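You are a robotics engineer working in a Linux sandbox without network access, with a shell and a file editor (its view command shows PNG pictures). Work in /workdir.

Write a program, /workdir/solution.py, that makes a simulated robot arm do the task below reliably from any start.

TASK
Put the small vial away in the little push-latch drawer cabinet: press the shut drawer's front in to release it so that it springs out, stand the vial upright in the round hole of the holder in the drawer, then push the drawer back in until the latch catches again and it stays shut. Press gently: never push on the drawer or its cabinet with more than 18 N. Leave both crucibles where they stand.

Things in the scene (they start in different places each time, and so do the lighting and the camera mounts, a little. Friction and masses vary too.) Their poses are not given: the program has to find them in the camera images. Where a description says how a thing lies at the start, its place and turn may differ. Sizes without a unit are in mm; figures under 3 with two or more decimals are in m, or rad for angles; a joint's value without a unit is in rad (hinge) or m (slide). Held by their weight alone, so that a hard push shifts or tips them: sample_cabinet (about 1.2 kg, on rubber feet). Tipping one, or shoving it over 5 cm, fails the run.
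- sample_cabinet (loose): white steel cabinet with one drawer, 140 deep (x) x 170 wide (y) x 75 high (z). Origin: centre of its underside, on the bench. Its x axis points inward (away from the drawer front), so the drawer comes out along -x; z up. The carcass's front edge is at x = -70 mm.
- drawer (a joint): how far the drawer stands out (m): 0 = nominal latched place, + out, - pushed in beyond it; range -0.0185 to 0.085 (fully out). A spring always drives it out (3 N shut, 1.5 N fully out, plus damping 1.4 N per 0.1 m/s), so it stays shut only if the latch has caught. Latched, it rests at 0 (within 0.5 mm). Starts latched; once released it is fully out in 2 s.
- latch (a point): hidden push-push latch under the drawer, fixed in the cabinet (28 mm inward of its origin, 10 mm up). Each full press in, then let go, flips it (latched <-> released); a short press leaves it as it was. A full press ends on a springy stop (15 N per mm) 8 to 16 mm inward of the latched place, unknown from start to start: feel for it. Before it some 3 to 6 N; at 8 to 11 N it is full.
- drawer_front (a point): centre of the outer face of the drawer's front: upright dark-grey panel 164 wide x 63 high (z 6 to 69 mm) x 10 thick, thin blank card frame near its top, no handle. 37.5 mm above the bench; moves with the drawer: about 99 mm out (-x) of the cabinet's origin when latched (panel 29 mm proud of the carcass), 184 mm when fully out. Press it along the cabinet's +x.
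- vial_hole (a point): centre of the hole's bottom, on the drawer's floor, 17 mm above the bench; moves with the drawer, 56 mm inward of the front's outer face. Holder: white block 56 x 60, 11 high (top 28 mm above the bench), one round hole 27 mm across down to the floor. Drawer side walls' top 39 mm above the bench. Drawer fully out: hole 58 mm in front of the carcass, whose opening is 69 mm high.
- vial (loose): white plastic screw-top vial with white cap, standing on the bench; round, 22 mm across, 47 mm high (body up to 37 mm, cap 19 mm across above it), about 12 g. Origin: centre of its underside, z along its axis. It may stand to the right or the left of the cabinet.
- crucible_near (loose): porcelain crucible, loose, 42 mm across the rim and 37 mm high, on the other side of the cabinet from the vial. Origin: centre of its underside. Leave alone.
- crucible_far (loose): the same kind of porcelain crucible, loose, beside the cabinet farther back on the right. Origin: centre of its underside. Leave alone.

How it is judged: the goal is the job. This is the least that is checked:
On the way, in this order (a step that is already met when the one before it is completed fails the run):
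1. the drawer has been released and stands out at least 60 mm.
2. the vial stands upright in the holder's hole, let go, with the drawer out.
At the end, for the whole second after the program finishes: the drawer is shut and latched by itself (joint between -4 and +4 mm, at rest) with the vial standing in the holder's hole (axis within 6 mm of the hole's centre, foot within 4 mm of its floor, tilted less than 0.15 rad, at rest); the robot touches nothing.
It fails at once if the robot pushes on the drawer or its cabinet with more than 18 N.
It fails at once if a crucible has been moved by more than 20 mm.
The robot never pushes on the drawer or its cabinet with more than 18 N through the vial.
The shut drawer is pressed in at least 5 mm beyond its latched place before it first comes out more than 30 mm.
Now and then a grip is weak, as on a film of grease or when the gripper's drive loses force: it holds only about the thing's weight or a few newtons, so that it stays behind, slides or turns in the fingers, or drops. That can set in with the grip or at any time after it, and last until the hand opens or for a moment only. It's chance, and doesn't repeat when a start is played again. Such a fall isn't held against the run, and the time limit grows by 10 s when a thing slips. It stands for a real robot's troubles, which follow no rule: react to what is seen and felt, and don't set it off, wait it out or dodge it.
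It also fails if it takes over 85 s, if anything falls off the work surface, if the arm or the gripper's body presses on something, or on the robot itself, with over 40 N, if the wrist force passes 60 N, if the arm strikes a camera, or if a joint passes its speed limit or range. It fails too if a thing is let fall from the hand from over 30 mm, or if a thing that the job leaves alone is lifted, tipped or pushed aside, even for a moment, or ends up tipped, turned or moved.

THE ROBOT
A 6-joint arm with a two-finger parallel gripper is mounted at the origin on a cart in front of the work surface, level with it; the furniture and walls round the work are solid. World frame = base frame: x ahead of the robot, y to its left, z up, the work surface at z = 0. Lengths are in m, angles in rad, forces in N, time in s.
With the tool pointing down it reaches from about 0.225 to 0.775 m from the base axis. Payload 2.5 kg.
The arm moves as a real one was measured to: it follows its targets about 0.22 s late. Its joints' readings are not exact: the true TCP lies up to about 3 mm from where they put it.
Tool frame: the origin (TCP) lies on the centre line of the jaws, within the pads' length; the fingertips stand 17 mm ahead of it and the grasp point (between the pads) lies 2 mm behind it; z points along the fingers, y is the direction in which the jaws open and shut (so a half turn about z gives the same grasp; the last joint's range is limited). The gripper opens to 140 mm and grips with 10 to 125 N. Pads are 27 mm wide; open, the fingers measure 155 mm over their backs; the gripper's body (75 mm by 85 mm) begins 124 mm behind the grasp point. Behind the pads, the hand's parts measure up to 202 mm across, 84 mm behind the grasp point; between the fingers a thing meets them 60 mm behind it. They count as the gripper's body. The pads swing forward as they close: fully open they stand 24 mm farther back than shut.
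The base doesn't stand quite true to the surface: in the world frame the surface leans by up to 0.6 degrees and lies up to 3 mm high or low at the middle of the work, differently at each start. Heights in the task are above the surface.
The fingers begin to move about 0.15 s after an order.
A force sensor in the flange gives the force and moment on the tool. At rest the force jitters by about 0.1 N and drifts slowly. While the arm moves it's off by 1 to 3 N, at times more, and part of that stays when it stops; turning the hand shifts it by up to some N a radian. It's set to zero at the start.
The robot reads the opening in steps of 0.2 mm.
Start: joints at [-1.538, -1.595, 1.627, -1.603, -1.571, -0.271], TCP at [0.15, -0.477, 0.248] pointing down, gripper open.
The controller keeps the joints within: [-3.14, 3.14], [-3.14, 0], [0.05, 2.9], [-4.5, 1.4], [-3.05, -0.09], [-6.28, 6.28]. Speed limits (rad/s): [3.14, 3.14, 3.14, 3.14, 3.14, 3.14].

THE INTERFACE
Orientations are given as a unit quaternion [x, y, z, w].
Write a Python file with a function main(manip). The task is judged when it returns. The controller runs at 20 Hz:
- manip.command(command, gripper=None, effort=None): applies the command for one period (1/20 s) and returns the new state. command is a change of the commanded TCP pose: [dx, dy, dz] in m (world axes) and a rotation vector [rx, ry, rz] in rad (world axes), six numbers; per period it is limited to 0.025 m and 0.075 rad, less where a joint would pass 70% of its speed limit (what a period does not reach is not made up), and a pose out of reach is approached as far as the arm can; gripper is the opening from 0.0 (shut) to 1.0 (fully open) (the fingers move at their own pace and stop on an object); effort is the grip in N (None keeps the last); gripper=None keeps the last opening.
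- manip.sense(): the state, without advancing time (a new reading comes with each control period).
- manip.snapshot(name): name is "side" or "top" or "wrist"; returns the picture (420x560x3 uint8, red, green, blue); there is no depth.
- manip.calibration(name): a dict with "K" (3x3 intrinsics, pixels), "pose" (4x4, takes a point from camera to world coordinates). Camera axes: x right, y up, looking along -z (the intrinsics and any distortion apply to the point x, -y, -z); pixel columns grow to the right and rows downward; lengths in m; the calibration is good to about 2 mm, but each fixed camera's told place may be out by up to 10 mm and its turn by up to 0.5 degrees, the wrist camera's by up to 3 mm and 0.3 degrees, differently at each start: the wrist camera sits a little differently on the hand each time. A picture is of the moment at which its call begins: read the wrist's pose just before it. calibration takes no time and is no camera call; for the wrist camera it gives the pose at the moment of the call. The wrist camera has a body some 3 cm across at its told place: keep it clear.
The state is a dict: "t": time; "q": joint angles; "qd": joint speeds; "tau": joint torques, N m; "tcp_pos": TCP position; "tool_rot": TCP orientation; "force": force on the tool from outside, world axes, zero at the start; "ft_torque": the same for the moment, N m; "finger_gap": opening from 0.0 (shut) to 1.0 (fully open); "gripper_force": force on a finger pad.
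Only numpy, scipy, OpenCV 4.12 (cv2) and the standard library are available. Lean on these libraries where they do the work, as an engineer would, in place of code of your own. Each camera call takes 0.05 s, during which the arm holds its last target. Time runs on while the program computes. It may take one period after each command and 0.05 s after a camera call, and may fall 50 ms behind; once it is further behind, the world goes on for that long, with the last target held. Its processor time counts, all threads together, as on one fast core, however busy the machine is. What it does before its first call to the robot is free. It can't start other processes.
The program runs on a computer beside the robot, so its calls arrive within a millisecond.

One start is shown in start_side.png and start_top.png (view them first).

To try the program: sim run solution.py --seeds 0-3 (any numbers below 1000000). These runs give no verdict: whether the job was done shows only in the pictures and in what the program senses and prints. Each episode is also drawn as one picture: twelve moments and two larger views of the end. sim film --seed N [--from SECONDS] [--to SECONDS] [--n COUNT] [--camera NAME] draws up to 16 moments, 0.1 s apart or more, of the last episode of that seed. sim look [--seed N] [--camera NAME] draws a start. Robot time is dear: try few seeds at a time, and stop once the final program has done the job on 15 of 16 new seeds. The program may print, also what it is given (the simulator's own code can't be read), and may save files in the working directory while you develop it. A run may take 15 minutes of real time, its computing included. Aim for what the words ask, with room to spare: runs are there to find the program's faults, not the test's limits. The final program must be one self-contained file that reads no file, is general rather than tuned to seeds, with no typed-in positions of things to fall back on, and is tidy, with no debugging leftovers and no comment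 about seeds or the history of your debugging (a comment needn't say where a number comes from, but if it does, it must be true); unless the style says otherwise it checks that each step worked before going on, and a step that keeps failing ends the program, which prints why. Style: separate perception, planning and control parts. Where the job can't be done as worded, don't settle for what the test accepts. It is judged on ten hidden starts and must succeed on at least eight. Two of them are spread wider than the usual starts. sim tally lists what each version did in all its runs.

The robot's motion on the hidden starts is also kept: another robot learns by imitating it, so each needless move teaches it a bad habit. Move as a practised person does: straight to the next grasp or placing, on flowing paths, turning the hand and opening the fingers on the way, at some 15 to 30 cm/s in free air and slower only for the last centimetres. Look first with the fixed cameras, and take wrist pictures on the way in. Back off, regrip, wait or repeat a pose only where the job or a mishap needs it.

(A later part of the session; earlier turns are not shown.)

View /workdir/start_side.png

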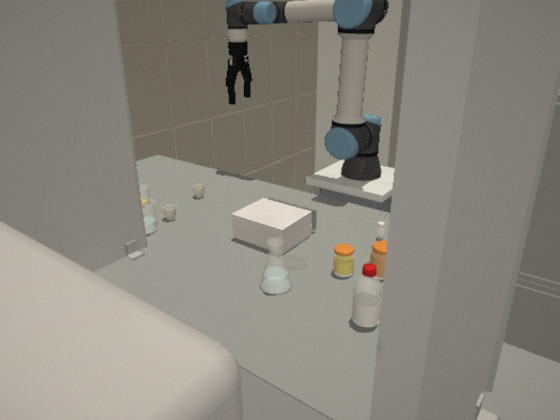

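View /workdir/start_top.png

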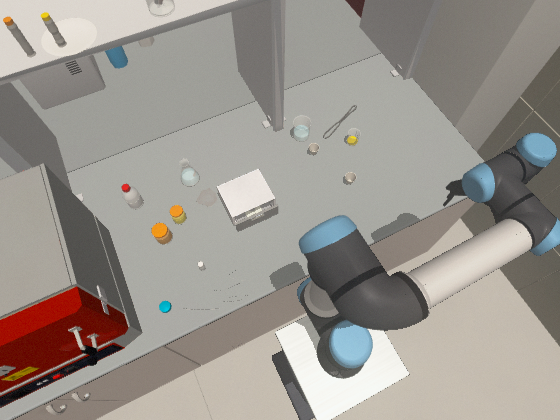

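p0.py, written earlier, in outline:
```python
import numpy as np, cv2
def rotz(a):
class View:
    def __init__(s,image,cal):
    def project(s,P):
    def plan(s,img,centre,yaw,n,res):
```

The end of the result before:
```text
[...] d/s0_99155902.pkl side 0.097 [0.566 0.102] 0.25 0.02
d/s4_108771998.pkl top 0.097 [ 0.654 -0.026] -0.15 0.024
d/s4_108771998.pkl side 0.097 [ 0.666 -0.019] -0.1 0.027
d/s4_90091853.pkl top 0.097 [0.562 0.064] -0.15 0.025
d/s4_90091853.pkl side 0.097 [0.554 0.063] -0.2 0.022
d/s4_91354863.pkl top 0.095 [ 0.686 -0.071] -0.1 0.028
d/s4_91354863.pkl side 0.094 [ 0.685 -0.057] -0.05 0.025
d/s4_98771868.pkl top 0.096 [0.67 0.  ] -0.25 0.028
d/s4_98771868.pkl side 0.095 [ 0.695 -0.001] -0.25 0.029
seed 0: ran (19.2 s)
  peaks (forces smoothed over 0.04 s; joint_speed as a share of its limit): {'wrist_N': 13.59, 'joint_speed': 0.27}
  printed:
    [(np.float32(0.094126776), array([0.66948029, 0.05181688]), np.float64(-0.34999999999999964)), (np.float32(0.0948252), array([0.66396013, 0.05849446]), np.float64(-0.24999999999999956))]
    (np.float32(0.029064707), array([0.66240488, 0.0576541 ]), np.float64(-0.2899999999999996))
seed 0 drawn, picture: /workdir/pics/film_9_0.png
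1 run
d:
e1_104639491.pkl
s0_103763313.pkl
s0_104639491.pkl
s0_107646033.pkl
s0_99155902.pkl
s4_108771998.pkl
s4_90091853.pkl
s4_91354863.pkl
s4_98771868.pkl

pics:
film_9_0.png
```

```bash
cd /workdir; cat > v2.py <<'E'
import pickle,glob,cv2,numpy as np
from p0 import *
L,I,c,yaw=pickle.load(open(glob.glob('d/e1*')[0],'rb'))
W=[i[1] for i in I[2:]];print([i[0] for i in I])
while len(W)%3:W.append(W[0]*0)
cv2.imwrite('a.png',np.vstack([np.hstack(W[i:i+3]) for i in range(0,len(W),3)])[...,::-1])
A=rotz(yaw)
import matplotlib;matplotlib.use('Agg');import matplotlib.pyplot as P
t=np.array([s['t'] for p,s in L]);cm=(np.array([p for p,s in L])-c)@A;ac=(np.array([s['tcp_pos'] for p,s in L])-c)@A;F=np.array([s['force'] for p,s in L])@A
f,a=P.subplots(3,2,figsize=(16,12));a[0,0].plot(t,cm,t,ac);a[1,0].plot(t,F);a[2,0].plot(t,[s['finger_gap'] for p,s in L])
k=(t>5)&(t<16.2);a[0,1].plot(t[k],cm[k,0],t[k],ac[k,0]);a[1,1].plot(t[k],F[k],'.-');a[2,1].plot(ac[k,0],F[k,0],'.-')
for x in a.flat:x.grid()
P.savefig('b.png')
for i in range(len(t)):
  if 13.7<t[i]<16: print(round(t[i],2),(cm[i,0]*1e3).round(2),(ac[i,0]*1e3).round(2),F[i].round(2))
E
python3 v2.py
```

View /workdir/a.png

View /workdir/b.png

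View /workdir/pics/film_9_0.png

```text
['top', 'side', 'in', 'in', 'in', 'in', 'in', 'in', 'in', 'above', 'down', 'down', 'down', 'front', 'pressed', 'open', 'open2']
Traceback (most recent call last):
  File "/workdir/v2.py", line 8, in <module>
    import matplotlib;matplotlib.use('Agg');import matplotlib.pyplot as P
    ^^^^^^^^^^^^^^^^^
ModuleNotFoundError: No module named 'matplotlib'
```

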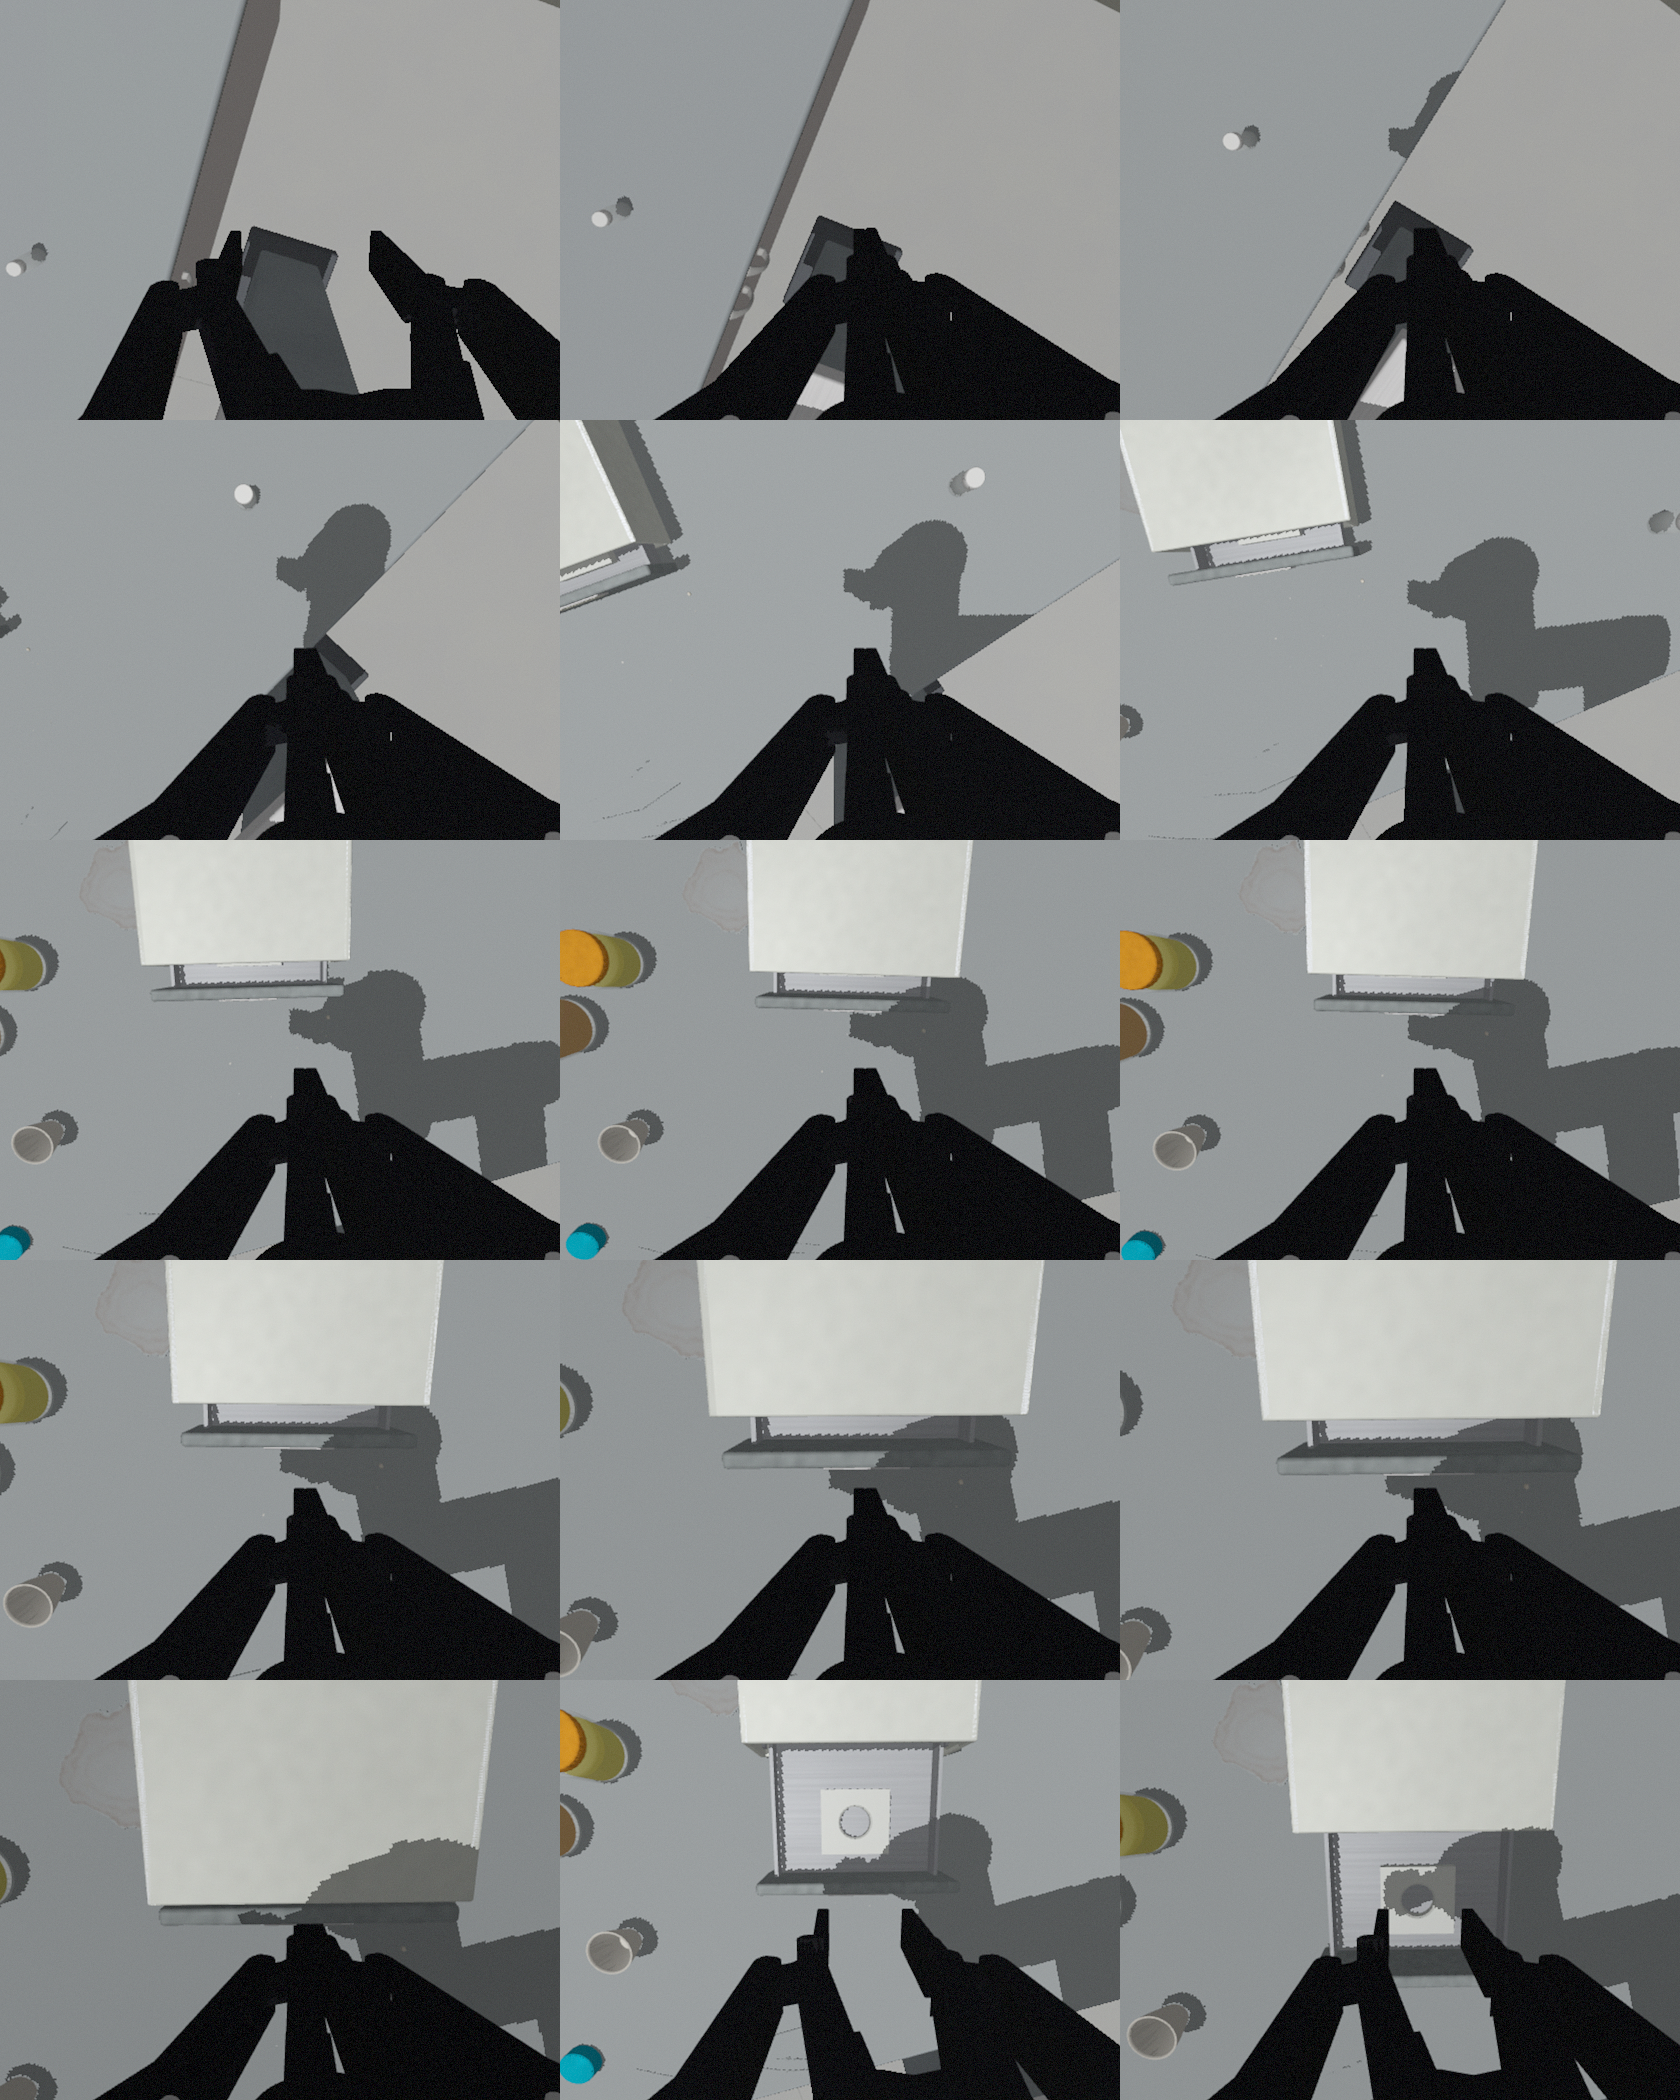

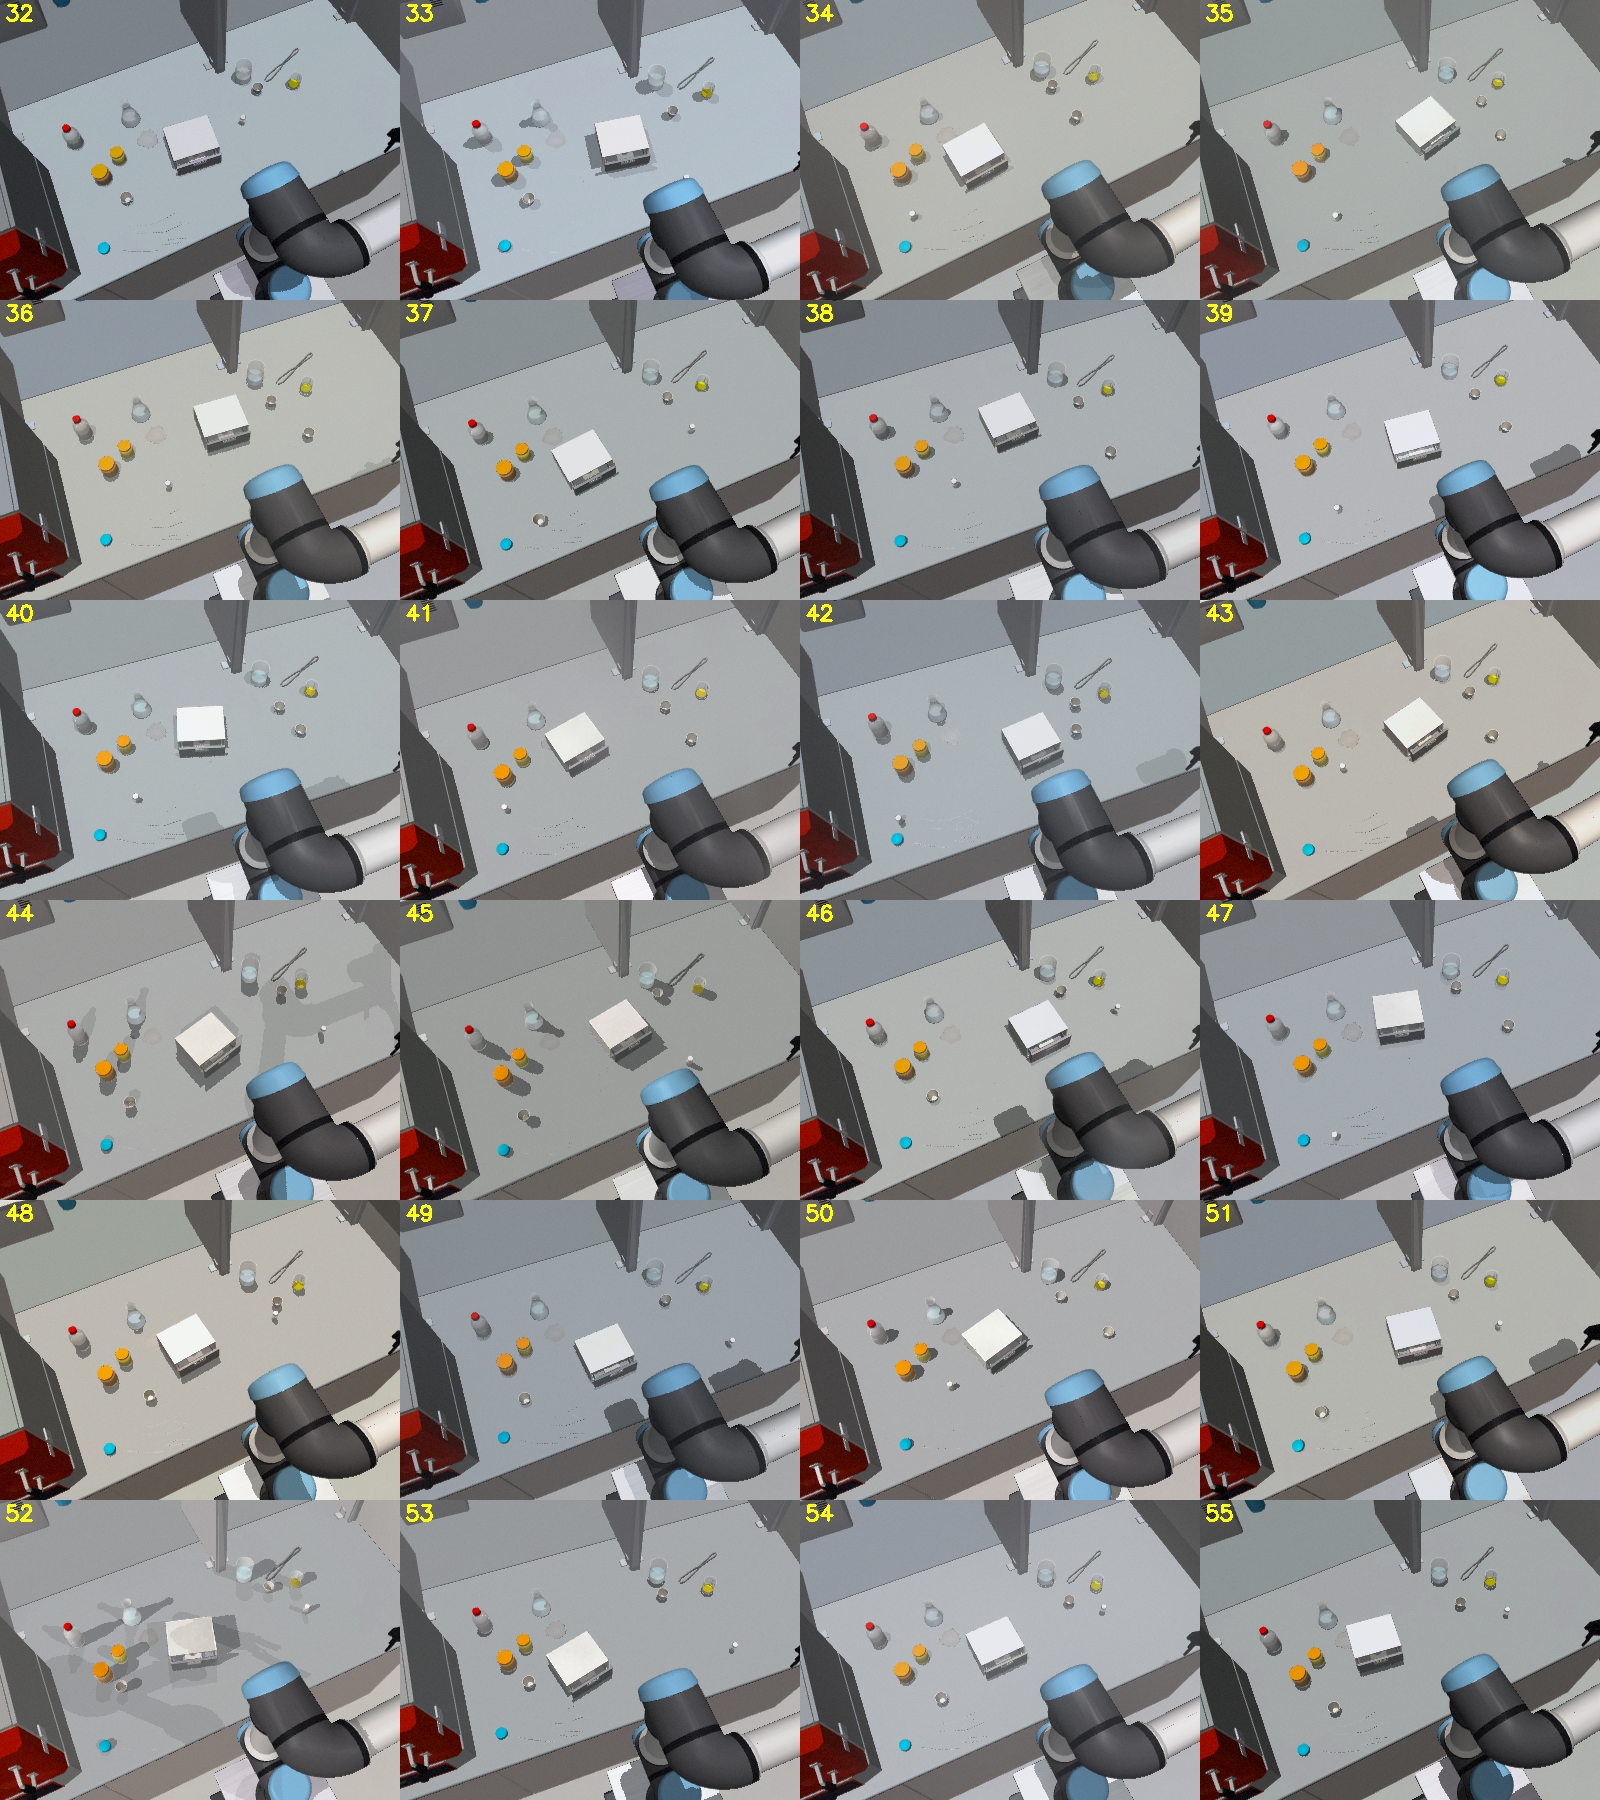

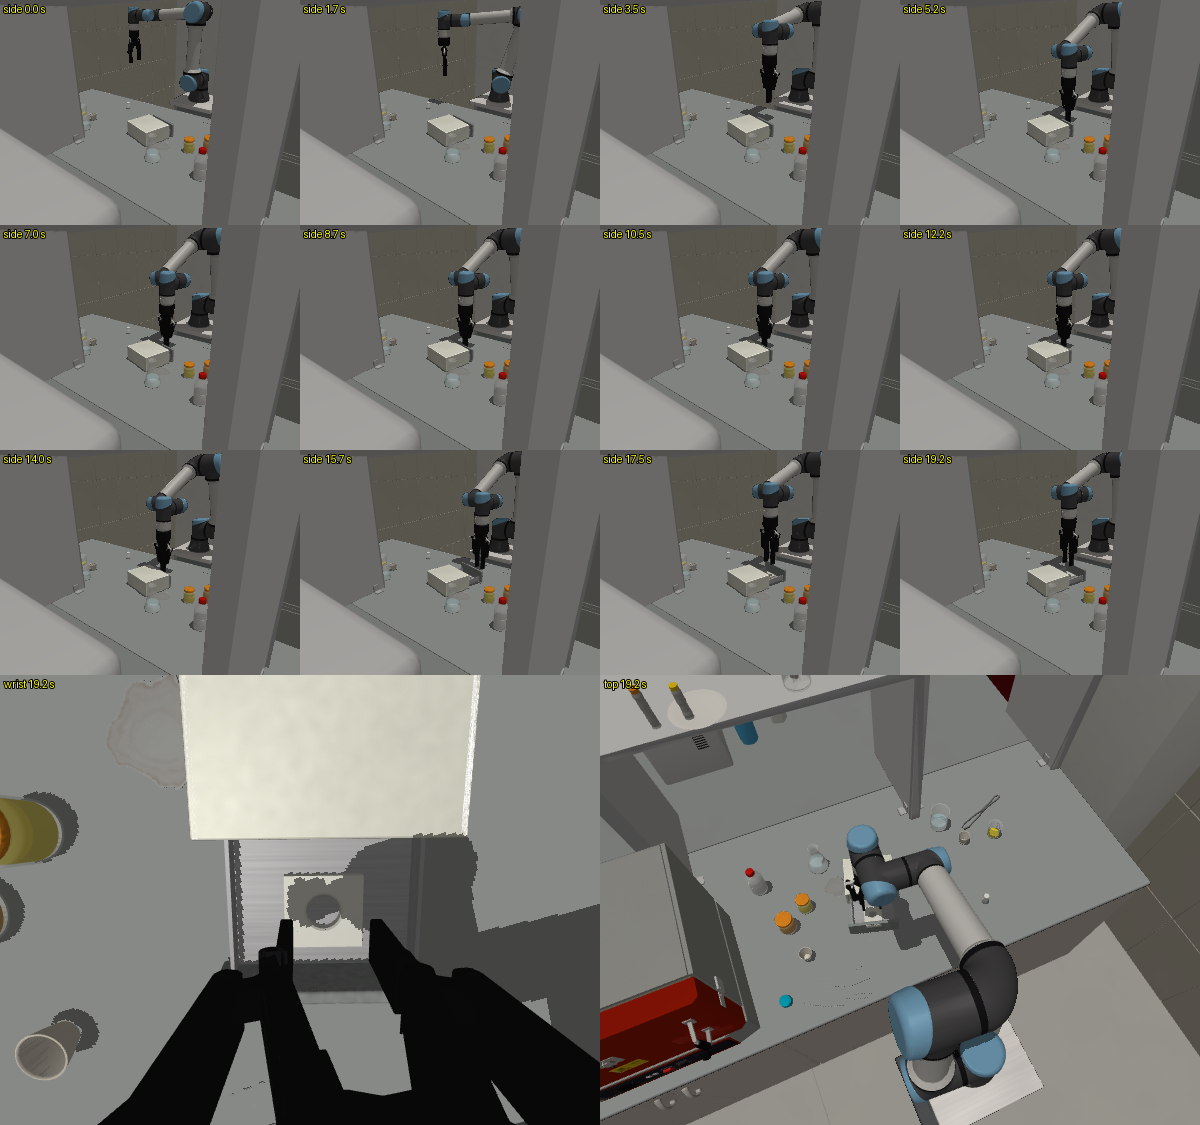

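```bash
cd /workdir; cat > v2.py <<'E'
import pickle,glob,cv2,numpy as np
from p0 import *
from scipy.spatial.transform import Rotation as Ro
L,I,c,yaw=pickle.load(open(glob.glob('d/e1*')[0],'rb'))
A=rotz(yaw)
t=np.array([s['t'] for p,s in L]);cm=(np.array([p for p,s in L])-c)@A;ac=(np.array([s['tcp_pos'] for p,s in L])-c)@A;F=np.array([s['force'] for p,s in L])@A
for i in range(len(t)):
  if 13.3<t[i]<15.2 or i%4==0 or i<12: print(round(t[i],2),(cm[i]*1e3).round(2),(ac[i]*1e3).round(2),F[i].round(2),round(L[i][1]['finger_gap'],3),round(L[i][1]['gripper_force'],1))
s=I[-1][3];T=np.eye(4);T[:3,:3]=Ro.from_quat(s['tool_rot']).as_matrix();T[:3,3]=s['tcp_pos'];print((np.linalg.inv(T)@I[-1][2]['pose']).round(4))
z=lambda im,x,y,w,k:cv2.resize(im[y:y+w,x:x+w],None,fx=k,fy=k,interpolation=cv2.INTER_NEAREST)
cv2.imwrite('a.png',np.vstack([np.hstack([z(I[-2][1],235,80,120,5),z(I[-1][1],235,160,120,5),z(I[-4][1],400,110,120,5)]),np.hstack([z(I[6][1],380,30,60,10),z(I[-4][1],120,110,120,5),z(I[-3][1],250,180,120,5)])])[...,::-1])
E
python3 v2.py
```

View /workdir/a.png

```text
0.15 [-338.33 -658.54  248.13] [-338.5  -659.08  248.2 ] [-0.04  0.07 -0.08] 1.0 0.0
0.2 [-337.85 -656.95  247.94] [-338.47 -659.03  248.19] [-0.33 -0.17 -0.23] 1.0 0.0
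0.25 [-337.05 -654.33  247.63] [-338.41 -658.84  248.16] [-0.12 -0.51 -0.09] 1.0 0.0
0.3 [-335.95 -650.74  247.2 ] [-338.25 -658.27  248.09] [-0.38 -1.05 -0.26] 0.929 0.0
0.35 [-334.56 -646.2   246.66] [-337.9  -657.13  247.93] [-0.48 -0.39  0.04] 0.84 0.0
0.4 [-332.9  -640.75  246.01] [-337.35 -655.27  247.66] [-0.51 -0.88  0.11] 0.752 0.0
0.45 [-330.97 -634.42  245.25] [-336.53 -652.65  247.36] [-0.33 -0.95 -0.09] 0.662 0.0
0.5 [-328.78 -627.26  244.4 ] [-335.45 -649.21  246.97] [-0.43 -0.93 -0.21] 0.572 0.0
0.6 [-326.36 -619.3   243.45] [-332.63 -640.2   245.94] [-0.56 -0.33 -0.39] 0.394 0.0
0.65 [-323.69 -610.58  242.41] [-331.26 -635.78  245.46] [-0.99 -0.06  0.33] 0.304 0.0
0.7 [-320.81 -601.13  241.28] [-329.71 -630.8   244.86] [-1.54 -1.11 -0.21] 0.216 0.0
0.75 [-317.71 -590.99  240.07] [-327.86 -624.86  244.15] [-1.59 -1.36  0.48] 0.126 0.0
0.8 [-314.42 -580.19  238.78] [-325.66 -617.89  243.33] [-1.49 -0.71 -0.3 ] 0.037 0.0
1.05 [-299.46 -531.18  232.92] [-310.87 -570.99  237.9 ] [-1.2   0.57 -0.31] 0.0 0.0
1.25 [-282.19 -474.61  226.17] [-298.37 -530.78  233.07] [-2.51 -1.44  0.2 ] 0.0 0.0
1.5 [-263.32 -412.8   218.78] [-277.28 -463.93  225.09] [-2.71  1.6  -0.36] 0.0 0.0
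1.7 [-243.56 -348.08  211.05] [-261.81 -413.46  218.94] [-4.   -1.9  -0.21] 0.0 0.0
1.95 [-223.63 -282.77  203.25] [-238.15 -337.9   209.86] [-2.94  0.29 -0.86] 0.0 0.0
2.15 [-204.23 -219.22  195.66] [-222.23 -284.7   203.5 ] [-6.26 -2.09 -0.54] 0.0 0.0
2.4 [-186.07 -159.73  188.56] [-199.61 -211.07  194.82] [-5.56 -1.54 -1.06] 0.0 0.0
2.6 [-169.87 -106.65  182.22] [-185.3  -162.47  189.1 ] [-6.76 -4.54 -0.46] 0.0 0.0
2.85 [-156.33  -62.3   176.92] [-166.85 -101.27  181.87] [-6.27 -3.97  0.06] 0.0 0.0
3.05 [-146.16  -29.    172.94] [-156.34  -65.08  177.48] [-6.69 -5.23  0.14] 0.0 0.0
3.3 [-140.09   -9.1   170.57] [-145.25  -27.5   172.89] [-7.47 -4.7  -0.87] 0.0 0.0
3.5 [-138.64   -4.35  170.  ] [-140.74  -11.71  170.91] [-7.81 -4.48 -0.4 ] 0.0 0.0
3.7 [-138.64   -4.35  170.  ] [-139.06   -5.79  170.16] [-7.87 -5.43 -0.44] 0.0 0.0
3.95 [-138.58   -4.33  169.42] [-138.69   -4.51  170.01] [-7.93 -5.62 -0.36] 0.0 0.0
4.15 [-137.45   -3.86  157.11] [-138.37   -4.27  168.03] [-8.02 -5.17  0.39] 0.0 0.0
4.4 [-135.27   -2.97  133.61] [-136.83   -3.64  151.87] [-8.38 -5.21 -0.36] 0.0 0.0
4.6 [-132.66   -1.9   105.33] [-134.92   -2.88  133.07] [-7.58 -4.74  0.46] 0.0 0.0
4.85 [-130.19   -0.89   78.64] [-131.99   -1.68  100.75] [-7.25 -5.72 -0.99] 0.0 0.0
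5.05 [-128.46   -0.19   59.94] [-130.09   -0.9    79.9 ] [-7.51 -5.2   0.03] 0.0 0.0
5.3 [-128.    0.   55.] [-128.46   -0.21   60.52] [-7.   -4.54 -0.78] 0.0 0.0
5.5 [-128.    0.   55.] [-1.2812e+02 -5.0000e-02  5.5980e+01] [-7.71 -5.22 -0.28] 0.0 0.0
5.75 [-127.5    0.    55. ] [-1.2802e+02 -1.0000e-02  5.5110e+01] [-7.43 -5.13 -0.1 ] 0.0 0.0
5.95 [-125.5    0.    55. ] [-1.2729e+02 -1.0000e-02  5.5020e+01] [-7.2  -5.09 -0.08] 0.0 0.0
6.15 [-123.5    0.    55. ] [-125.59    0.     55.01] [-7.57 -4.66 -0.33] 0.0 0.0
6.35 [-121.5    0.    55. ] [-123.65    0.     55.  ] [-7.69 -4.54 -0.03] 0.0 0.0
6.55 [-119.5    0.    55. ] [-121.65    0.     55.  ] [-8.   -5.11 -0.15] 0.0 0.0
6.75 [-117.5    0.    55. ] [-1.1966e+02  1.0000e-02  5.5000e+01] [-7.94 -4.43  0.04] 0.0 0.0
6.95 [-115.5    0.    55. ] [-1.1765e+02  1.0000e-02  5.5000e+01] [-8.39 -4.7   0.15] 0.0 0.0
7.15 [-113.5    0.    55. ] [-115.65    0.     55.01] [-8.33 -4.73 -0.01] 0.0 0.0
7.35 [-112.55    0.     55.  ] [-113.77   -0.     54.99] [-7.59 -4.64 -0.12] 0.0 0.0
7.55 [-111.95    0.     55.  ] [-112.7   -0.    55. ] [-7.54 -4.67 -0.21] 0.0 0.0
7.75 [-111.35    0.     55.  ] [-112.02    0.     55.  ] [-7.59 -4.48 -0.66] 0.0 0.0
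7.95 [-110.75    0.     55.  ] [-111.4     0.     54.99] [-7.42 -4.4  -0.41] 0.0 0.0
8.15 [-110.15    0.     55.  ] [-1.1091e+02  1.0000e-02  5.4980e+01] [-9.2  -4.46  1.04] -0.0 0.8
8.35 [-109.55    0.     55.  ] [-1.1047e+02  3.0000e-02  5.4960e+01] [-11.08  -5.36   2.78] -0.0 1.7
8.55 [-108.95    0.     55.  ] [-1.099e+02  2.000e-02  5.496e+01] [-11.33  -5.13   2.38] -0.0 1.7
8.75 [-108.35    0.     55.  ] [-1.093e+02  2.000e-02  5.497e+01] [-11.25  -5.16   2.24] -0.0 1.7
8.95 [-107.75    0.     55.  ] [-1.087e+02  2.000e-02  5.497e+01] [-11.75  -5.35   2.5 ] -0.0 1.8
9.15 [-107.15    0.     55.  ] [-1.0811e+02  3.0000e-02  5.4960e+01] [-11.48  -5.53   2.41] -0.0 1.8
9.35 [-106.55    0.     55.  ] [-1.0751e+02  2.0000e-02  5.4960e+01] [-11.19  -5.39   2.51] -0.0 1.8
9.55 [-105.95    0.     55.  ] [-1.069e+02  3.000e-02  5.497e+01] [-11.38  -5.45   2.37] -0.0 1.8
9.75 [-105.35    0.     55.  ] [-1.0631e+02  3.0000e-02  5.4970e+01] [-11.47  -6.06   2.34] -0.0 1.8
9.95 [-104.75    0.     55.  ] [-1.0571e+02  3.0000e-02  5.4960e+01] [-11.32  -5.76   2.88] -0.0 1.8
10.15 [-104.15    0.     55.  ] [-1.0511e+02  3.0000e-02  5.4960e+01] [-11.32  -5.41   2.6 ] -0.0 1.8
10.35 [-103.55    0.     55.  ] [-1.0451e+02  3.0000e-02  5.4970e+01] [-11.24  -5.81   2.51] -0.0 1.8
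10.55 [-102.95    0.     55.  ] [-1.0392e+02  3.0000e-02  5.4960e+01] [-11.39  -5.21   2.55] -0.0 1.8
10.75 [-102.35    0.     55.  ] [-1.0332e+02  3.0000e-02  5.4960e+01] [-11.75  -5.37   2.7 ] -0.0 1.8
10.95 [-101.75    0.     55.  ] [-1.0272e+02  3.0000e-02  5.4960e+01] [-11.49  -5.21   2.56] -0.0 1.8
11.15 [-101.15    0.     55.  ] [-1.0212e+02  3.0000e-02  5.4960e+01] [-11.71  -5.37   2.04] -0.0 1.8
11.35 [-100.55    0.     55.  ] [-1.0152e+02  3.0000e-02  5.4960e+01] [-12.03  -5.44   2.01] -0.0 1.8
11.55 [-99.95   0.    55.  ] [-1.0092e+02  3.0000e-02  5.4960e+01] [-11.7   -5.02   2.14] -0.0 1.8
11.75 [-99.35   0.    55.  ] [-1.0032e+02  3.0000e-02  5.4960e+01] [-11.47  -5.56   2.23] -0.0 1.8
11.95 [-98.75   0.    55.  ] [-9.973e+01  3.000e-02  5.495e+01] [-11.09  -5.18   1.83] -0.0 1.8
12.15 [-98.15   0.    55.  ] [-9.916e+01  4.000e-02  5.495e+01] [-11.52  -5.25   2.33] -0.0 2.0
12.35 [-97.55   0.    55.  ] [-9.855e+01  4.000e-02  5.496e+01] [-11.84  -5.02   2.36] -0.0 2.0
12.55 [-96.95   0.    55.  ] [-9.796e+01  4.000e-02  5.495e+01] [-11.77  -5.03   2.63] -0.0 2.0
12.75 [-96.35   0.    55.  ] [-9.736e+01  4.000e-02  5.495e+01] [-12.02  -5.09   2.68] -0.0 2.0
12.95 [-95.75   0.    55.  ] [-9.676e+01  4.000e-02  5.496e+01] [-11.78  -5.24   2.49] -0.0 2.0
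13.15 [-95.15   0.    55.  ] [-9.616e+01  4.000e-02  5.496e+01] [-11.32  -5.14   2.6 ] -0.0 2.0
13.35 [-94.55   0.    55.  ] [-9.557e+01  4.000e-02  5.495e+01] [-12.07  -5.51   2.93] -0.0 2.1
13.4 [-94.4   0.   55. ] [-9.545e+01  4.000e-02  5.494e+01] [-12.94  -5.57   3.27] -0.0 2.4
13.45 [-94.25   0.    55.  ] [-9.534e+01  4.000e-02  5.494e+01] [-13.85  -5.49   3.94] -0.0 2.7
13.5 [-94.1   0.   55. ] [-9.525e+01  4.000e-02  5.494e+01] [-14.32  -5.62   4.26] -0.0 3.1
13.55 [-93.95   0.    55.  ] [-9.515e+01  4.000e-02  5.493e+01] [-15.09  -5.65   4.75] 0.0 3.4
13.6 [-93.8   0.   55. ] [-9.507e+01  5.000e-02  5.493e+01] [-15.85  -6.02   5.4 ] 0.0 3.8
13.65 [-93.65   0.    55.  ] [-9.498e+01  5.000e-02  5.493e+01] [-16.62  -5.98   5.81] 0.0 4.2
13.7 [-93.65   0.    55.  ] [-9.489e+01  5.000e-02  5.493e+01] [-17.08  -6.2    6.33] 0.0 4.6
13.75 [-93.65   0.    55.  ] [-9.480e+01  5.000e-02  5.493e+01] [-17.87  -6.33   6.82] 0.0 4.9
13.8 [-93.65   0.    55.  ] [-9.473e+01  6.000e-02  5.493e+01] [-18.13  -6.46   7.1 ] 0.0 5.1
13.85 [-93.65   0.    55.  ] [-9.468e+01  6.000e-02  5.493e+01] [-18.35  -6.3    7.32] 0.0 5.2
13.9 [-93.65   0.    55.  ] [-9.464e+01  5.000e-02  5.493e+01] [-18.73  -6.38   7.62] 0.0 5.3
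13.95 [-93.65   0.    55.  ] [-9.462e+01  6.000e-02  5.493e+01] [-19.08  -6.3    7.62] 0.0 5.4
14.0 [-93.65   0.    55.  ] [-9.460e+01  6.000e-02  5.493e+01] [-18.87  -6.24   7.64] 0.0 5.5
14.05 [-93.65   0.    55.  ] [-9.460e+01  6.000e-02  5.493e+01] [-19.28  -6.31   7.65] 0.0 5.5
14.1 [-93.65   0.    55.  ] [-9.459e+01  6.000e-02  5.493e+01] [-19.24  -6.34   7.99] 0.0 5.5
14.15 [-93.65   0.    55.  ] [-9.459e+01  7.000e-02  5.493e+01] [-19.28  -6.2    7.79] 0.0 5.5
14.25 [-94.26   0.    55.03] [-9.458e+01  6.000e-02  5.493e+01] [-19.23  -6.38   7.94] 0.0 5.5
14.3 [-96.04   0.    55.1 ] [-9.461e+01  7.000e-02  5.493e+01] [-18.29  -6.12   7.21] 0.0 5.2
14.35 [-98.86   0.    55.21] [-94.77   0.1   54.94] [-16.65  -5.95   6.  ] 0.0 4.4
14.4 [-102.64    0.     55.37] [-95.2    0.1   54.98] [-11.64  -5.46   2.13] -0.0 2.2
14.45 [-107.26    0.     55.56] [-9.625e+01  7.000e-02  5.497e+01] [-9.71 -4.92 -0.18] 0.0 1.2
14.5 [-112.61    0.     55.78] [-9.813e+01  5.000e-02  5.500e+01] [-9.18 -4.11 -0.57] 0.0 1.0
14.55 [-118.6     0.     56.03] [-1.0088e+02  4.0000e-02  5.5040e+01] [-8.88 -4.66 -2.23] 0.0 0.9
14.6 [-125.11    0.     56.3 ] [-1.044e+02  2.000e-02  5.516e+01] [-8.29 -4.53 -1.78] 0.0 0.8
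14.65 [-132.05    0.     56.58] [-1.086e+02  1.000e-02  5.537e+01] [-8.13 -4.96 -1.78] 0.0 0.6
14.7 [-139.3     0.     56.88] [-1.1334e+02  1.0000e-02  5.5720e+01] [-6.77 -4.9  -0.36] 0.0 0.0
14.75 [-146.76    0.     57.19] [-1.1876e+02  4.0000e-02  5.6090e+01] [-6.9  -5.27 -0.3 ] 0.0 0.0
14.8 [-154.32    0.     57.5 ] [-1.2481e+02  6.0000e-02  5.6390e+01] [-6.96 -5.19  0.24] 0.0 0.0
14.85 [-161.89    0.     57.81] [-1.3131e+02  7.0000e-02  5.6700e+01] [-7.32 -5.05 -0.75] 0.0 0.0
14.9 [-169.35    0.     58.12] [-1.3814e+02  9.0000e-02  5.7020e+01] [-7.53 -5.39 -0.56] 0.0 0.0
14.95 [-176.6     0.     58.42] [-1.4521e+02  1.2000e-01  5.7350e+01] [-7.6  -5.1  -0.35] 0.0 0.0
15.0 [-183.54    0.     58.7 ] [-1.5242e+02  1.3000e-01  5.7670e+01] [-7.57 -5.27 -0.75] 0.0 0.0
15.05 [-190.05    0.     58.97] [-1.5966e+02  1.5000e-01  5.8000e+01] [-7.41 -5.75  0.7 ] 0.0 0.0
15.1 [-196.04    0.     59.22] [-1.6683e+02  1.5000e-01  5.8300e+01] [-7.81 -4.13  0.33] 0.0 0.0
15.15 [-201.39    0.     59.44] [-1.7381e+02  1.6000e-01  5.8590e+01] [-8.31 -4.87 -0.45] 0.0 0.0
15.2 [-206.01    0.     59.63] [-1.8052e+02  1.6000e-01  5.8870e+01] [-7.16 -5.31  0.06] 0.0 0.0
15.4 [-215.   -0.   60.] [-2.0238e+02  1.2000e-01  5.9690e+01] [-7.73 -5.02 -0.09] 0.0 0.0
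15.6 [-211.09   -0.     74.06] [-2.12e+02  3.00e-02  6.14e+01] [-7.15 -5.36 -0.73] 0.071 0.0
15.8 [-202.5   -0.   105. ] [-2.1012e+02  1.0000e-02  7.5640e+01] [-7.96 -4.52 -1.25] 0.33 0.0
16.0 [-193.91    0.    135.94] [-2.0243e+02  1.3000e-01  1.0332e+02] [-7.75 -4.98  0.12] 0.33 0.0
16.2 [-190.    0.  150.] [-1.9453e+02  1.4000e-01  1.3167e+02] [-7.45 -5.42 -0.37] 0.33 0.0
16.4 [-190.    0.  150.] [-1.9081e+02  7.0000e-02  1.4610e+02] [-8.04 -5.46 -0.33] 0.33 0.0
16.6 [-190.    0.  150.] [-1.9014e+02  1.0000e-02  1.4931e+02] [-7.37 -4.69 -0.46] 0.33 0.0
16.85 [-180.31   -0.    143.75] [-1.8896e+02  3.0000e-02  1.4932e+02] [-8.1  -4.55  0.05] 0.33 0.0
17.05 [-159.   -0.  130.] [-1.7902e+02  9.0000e-02  1.4314e+02] [-7.8  -4.84  0.77] 0.33 0.0
17.25 [-137.69    0.    116.25] [-1.5991e+02  1.1000e-01  1.3090e+02] [-8.3  -5.18  0.04] 0.33 0.0
17.45 [-128.    0.  110.] [-1.4054e+02  5.0000e-02  1.1824e+02] [-8.01 -5.64 -0.78] 0.33 0.0
17.65 [-128.    0.  110.] [-1.3074e+02 -2.0000e-02  1.1175e+02] [-7.77 -5.03 -1.06] 0.33 0.0
17.85 [-128.    0.  110.] [-1.2849e+02 -1.0000e-02  1.1028e+02] [-8.37 -4.27 -0.43] 0.33 0.0
[[ 1.000e-04  9.755e-01  2.202e-01  7.410e-02]
 [ 1.000e+00 -2.000e-04  2.000e-04 -1.790e-02]
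 [ 2.000e-04  2.202e-01 -9.755e-01 -2.065e-01]
 [ 0.000e+00  0.000e+00  0.000e+00  1.000e+00]]
```

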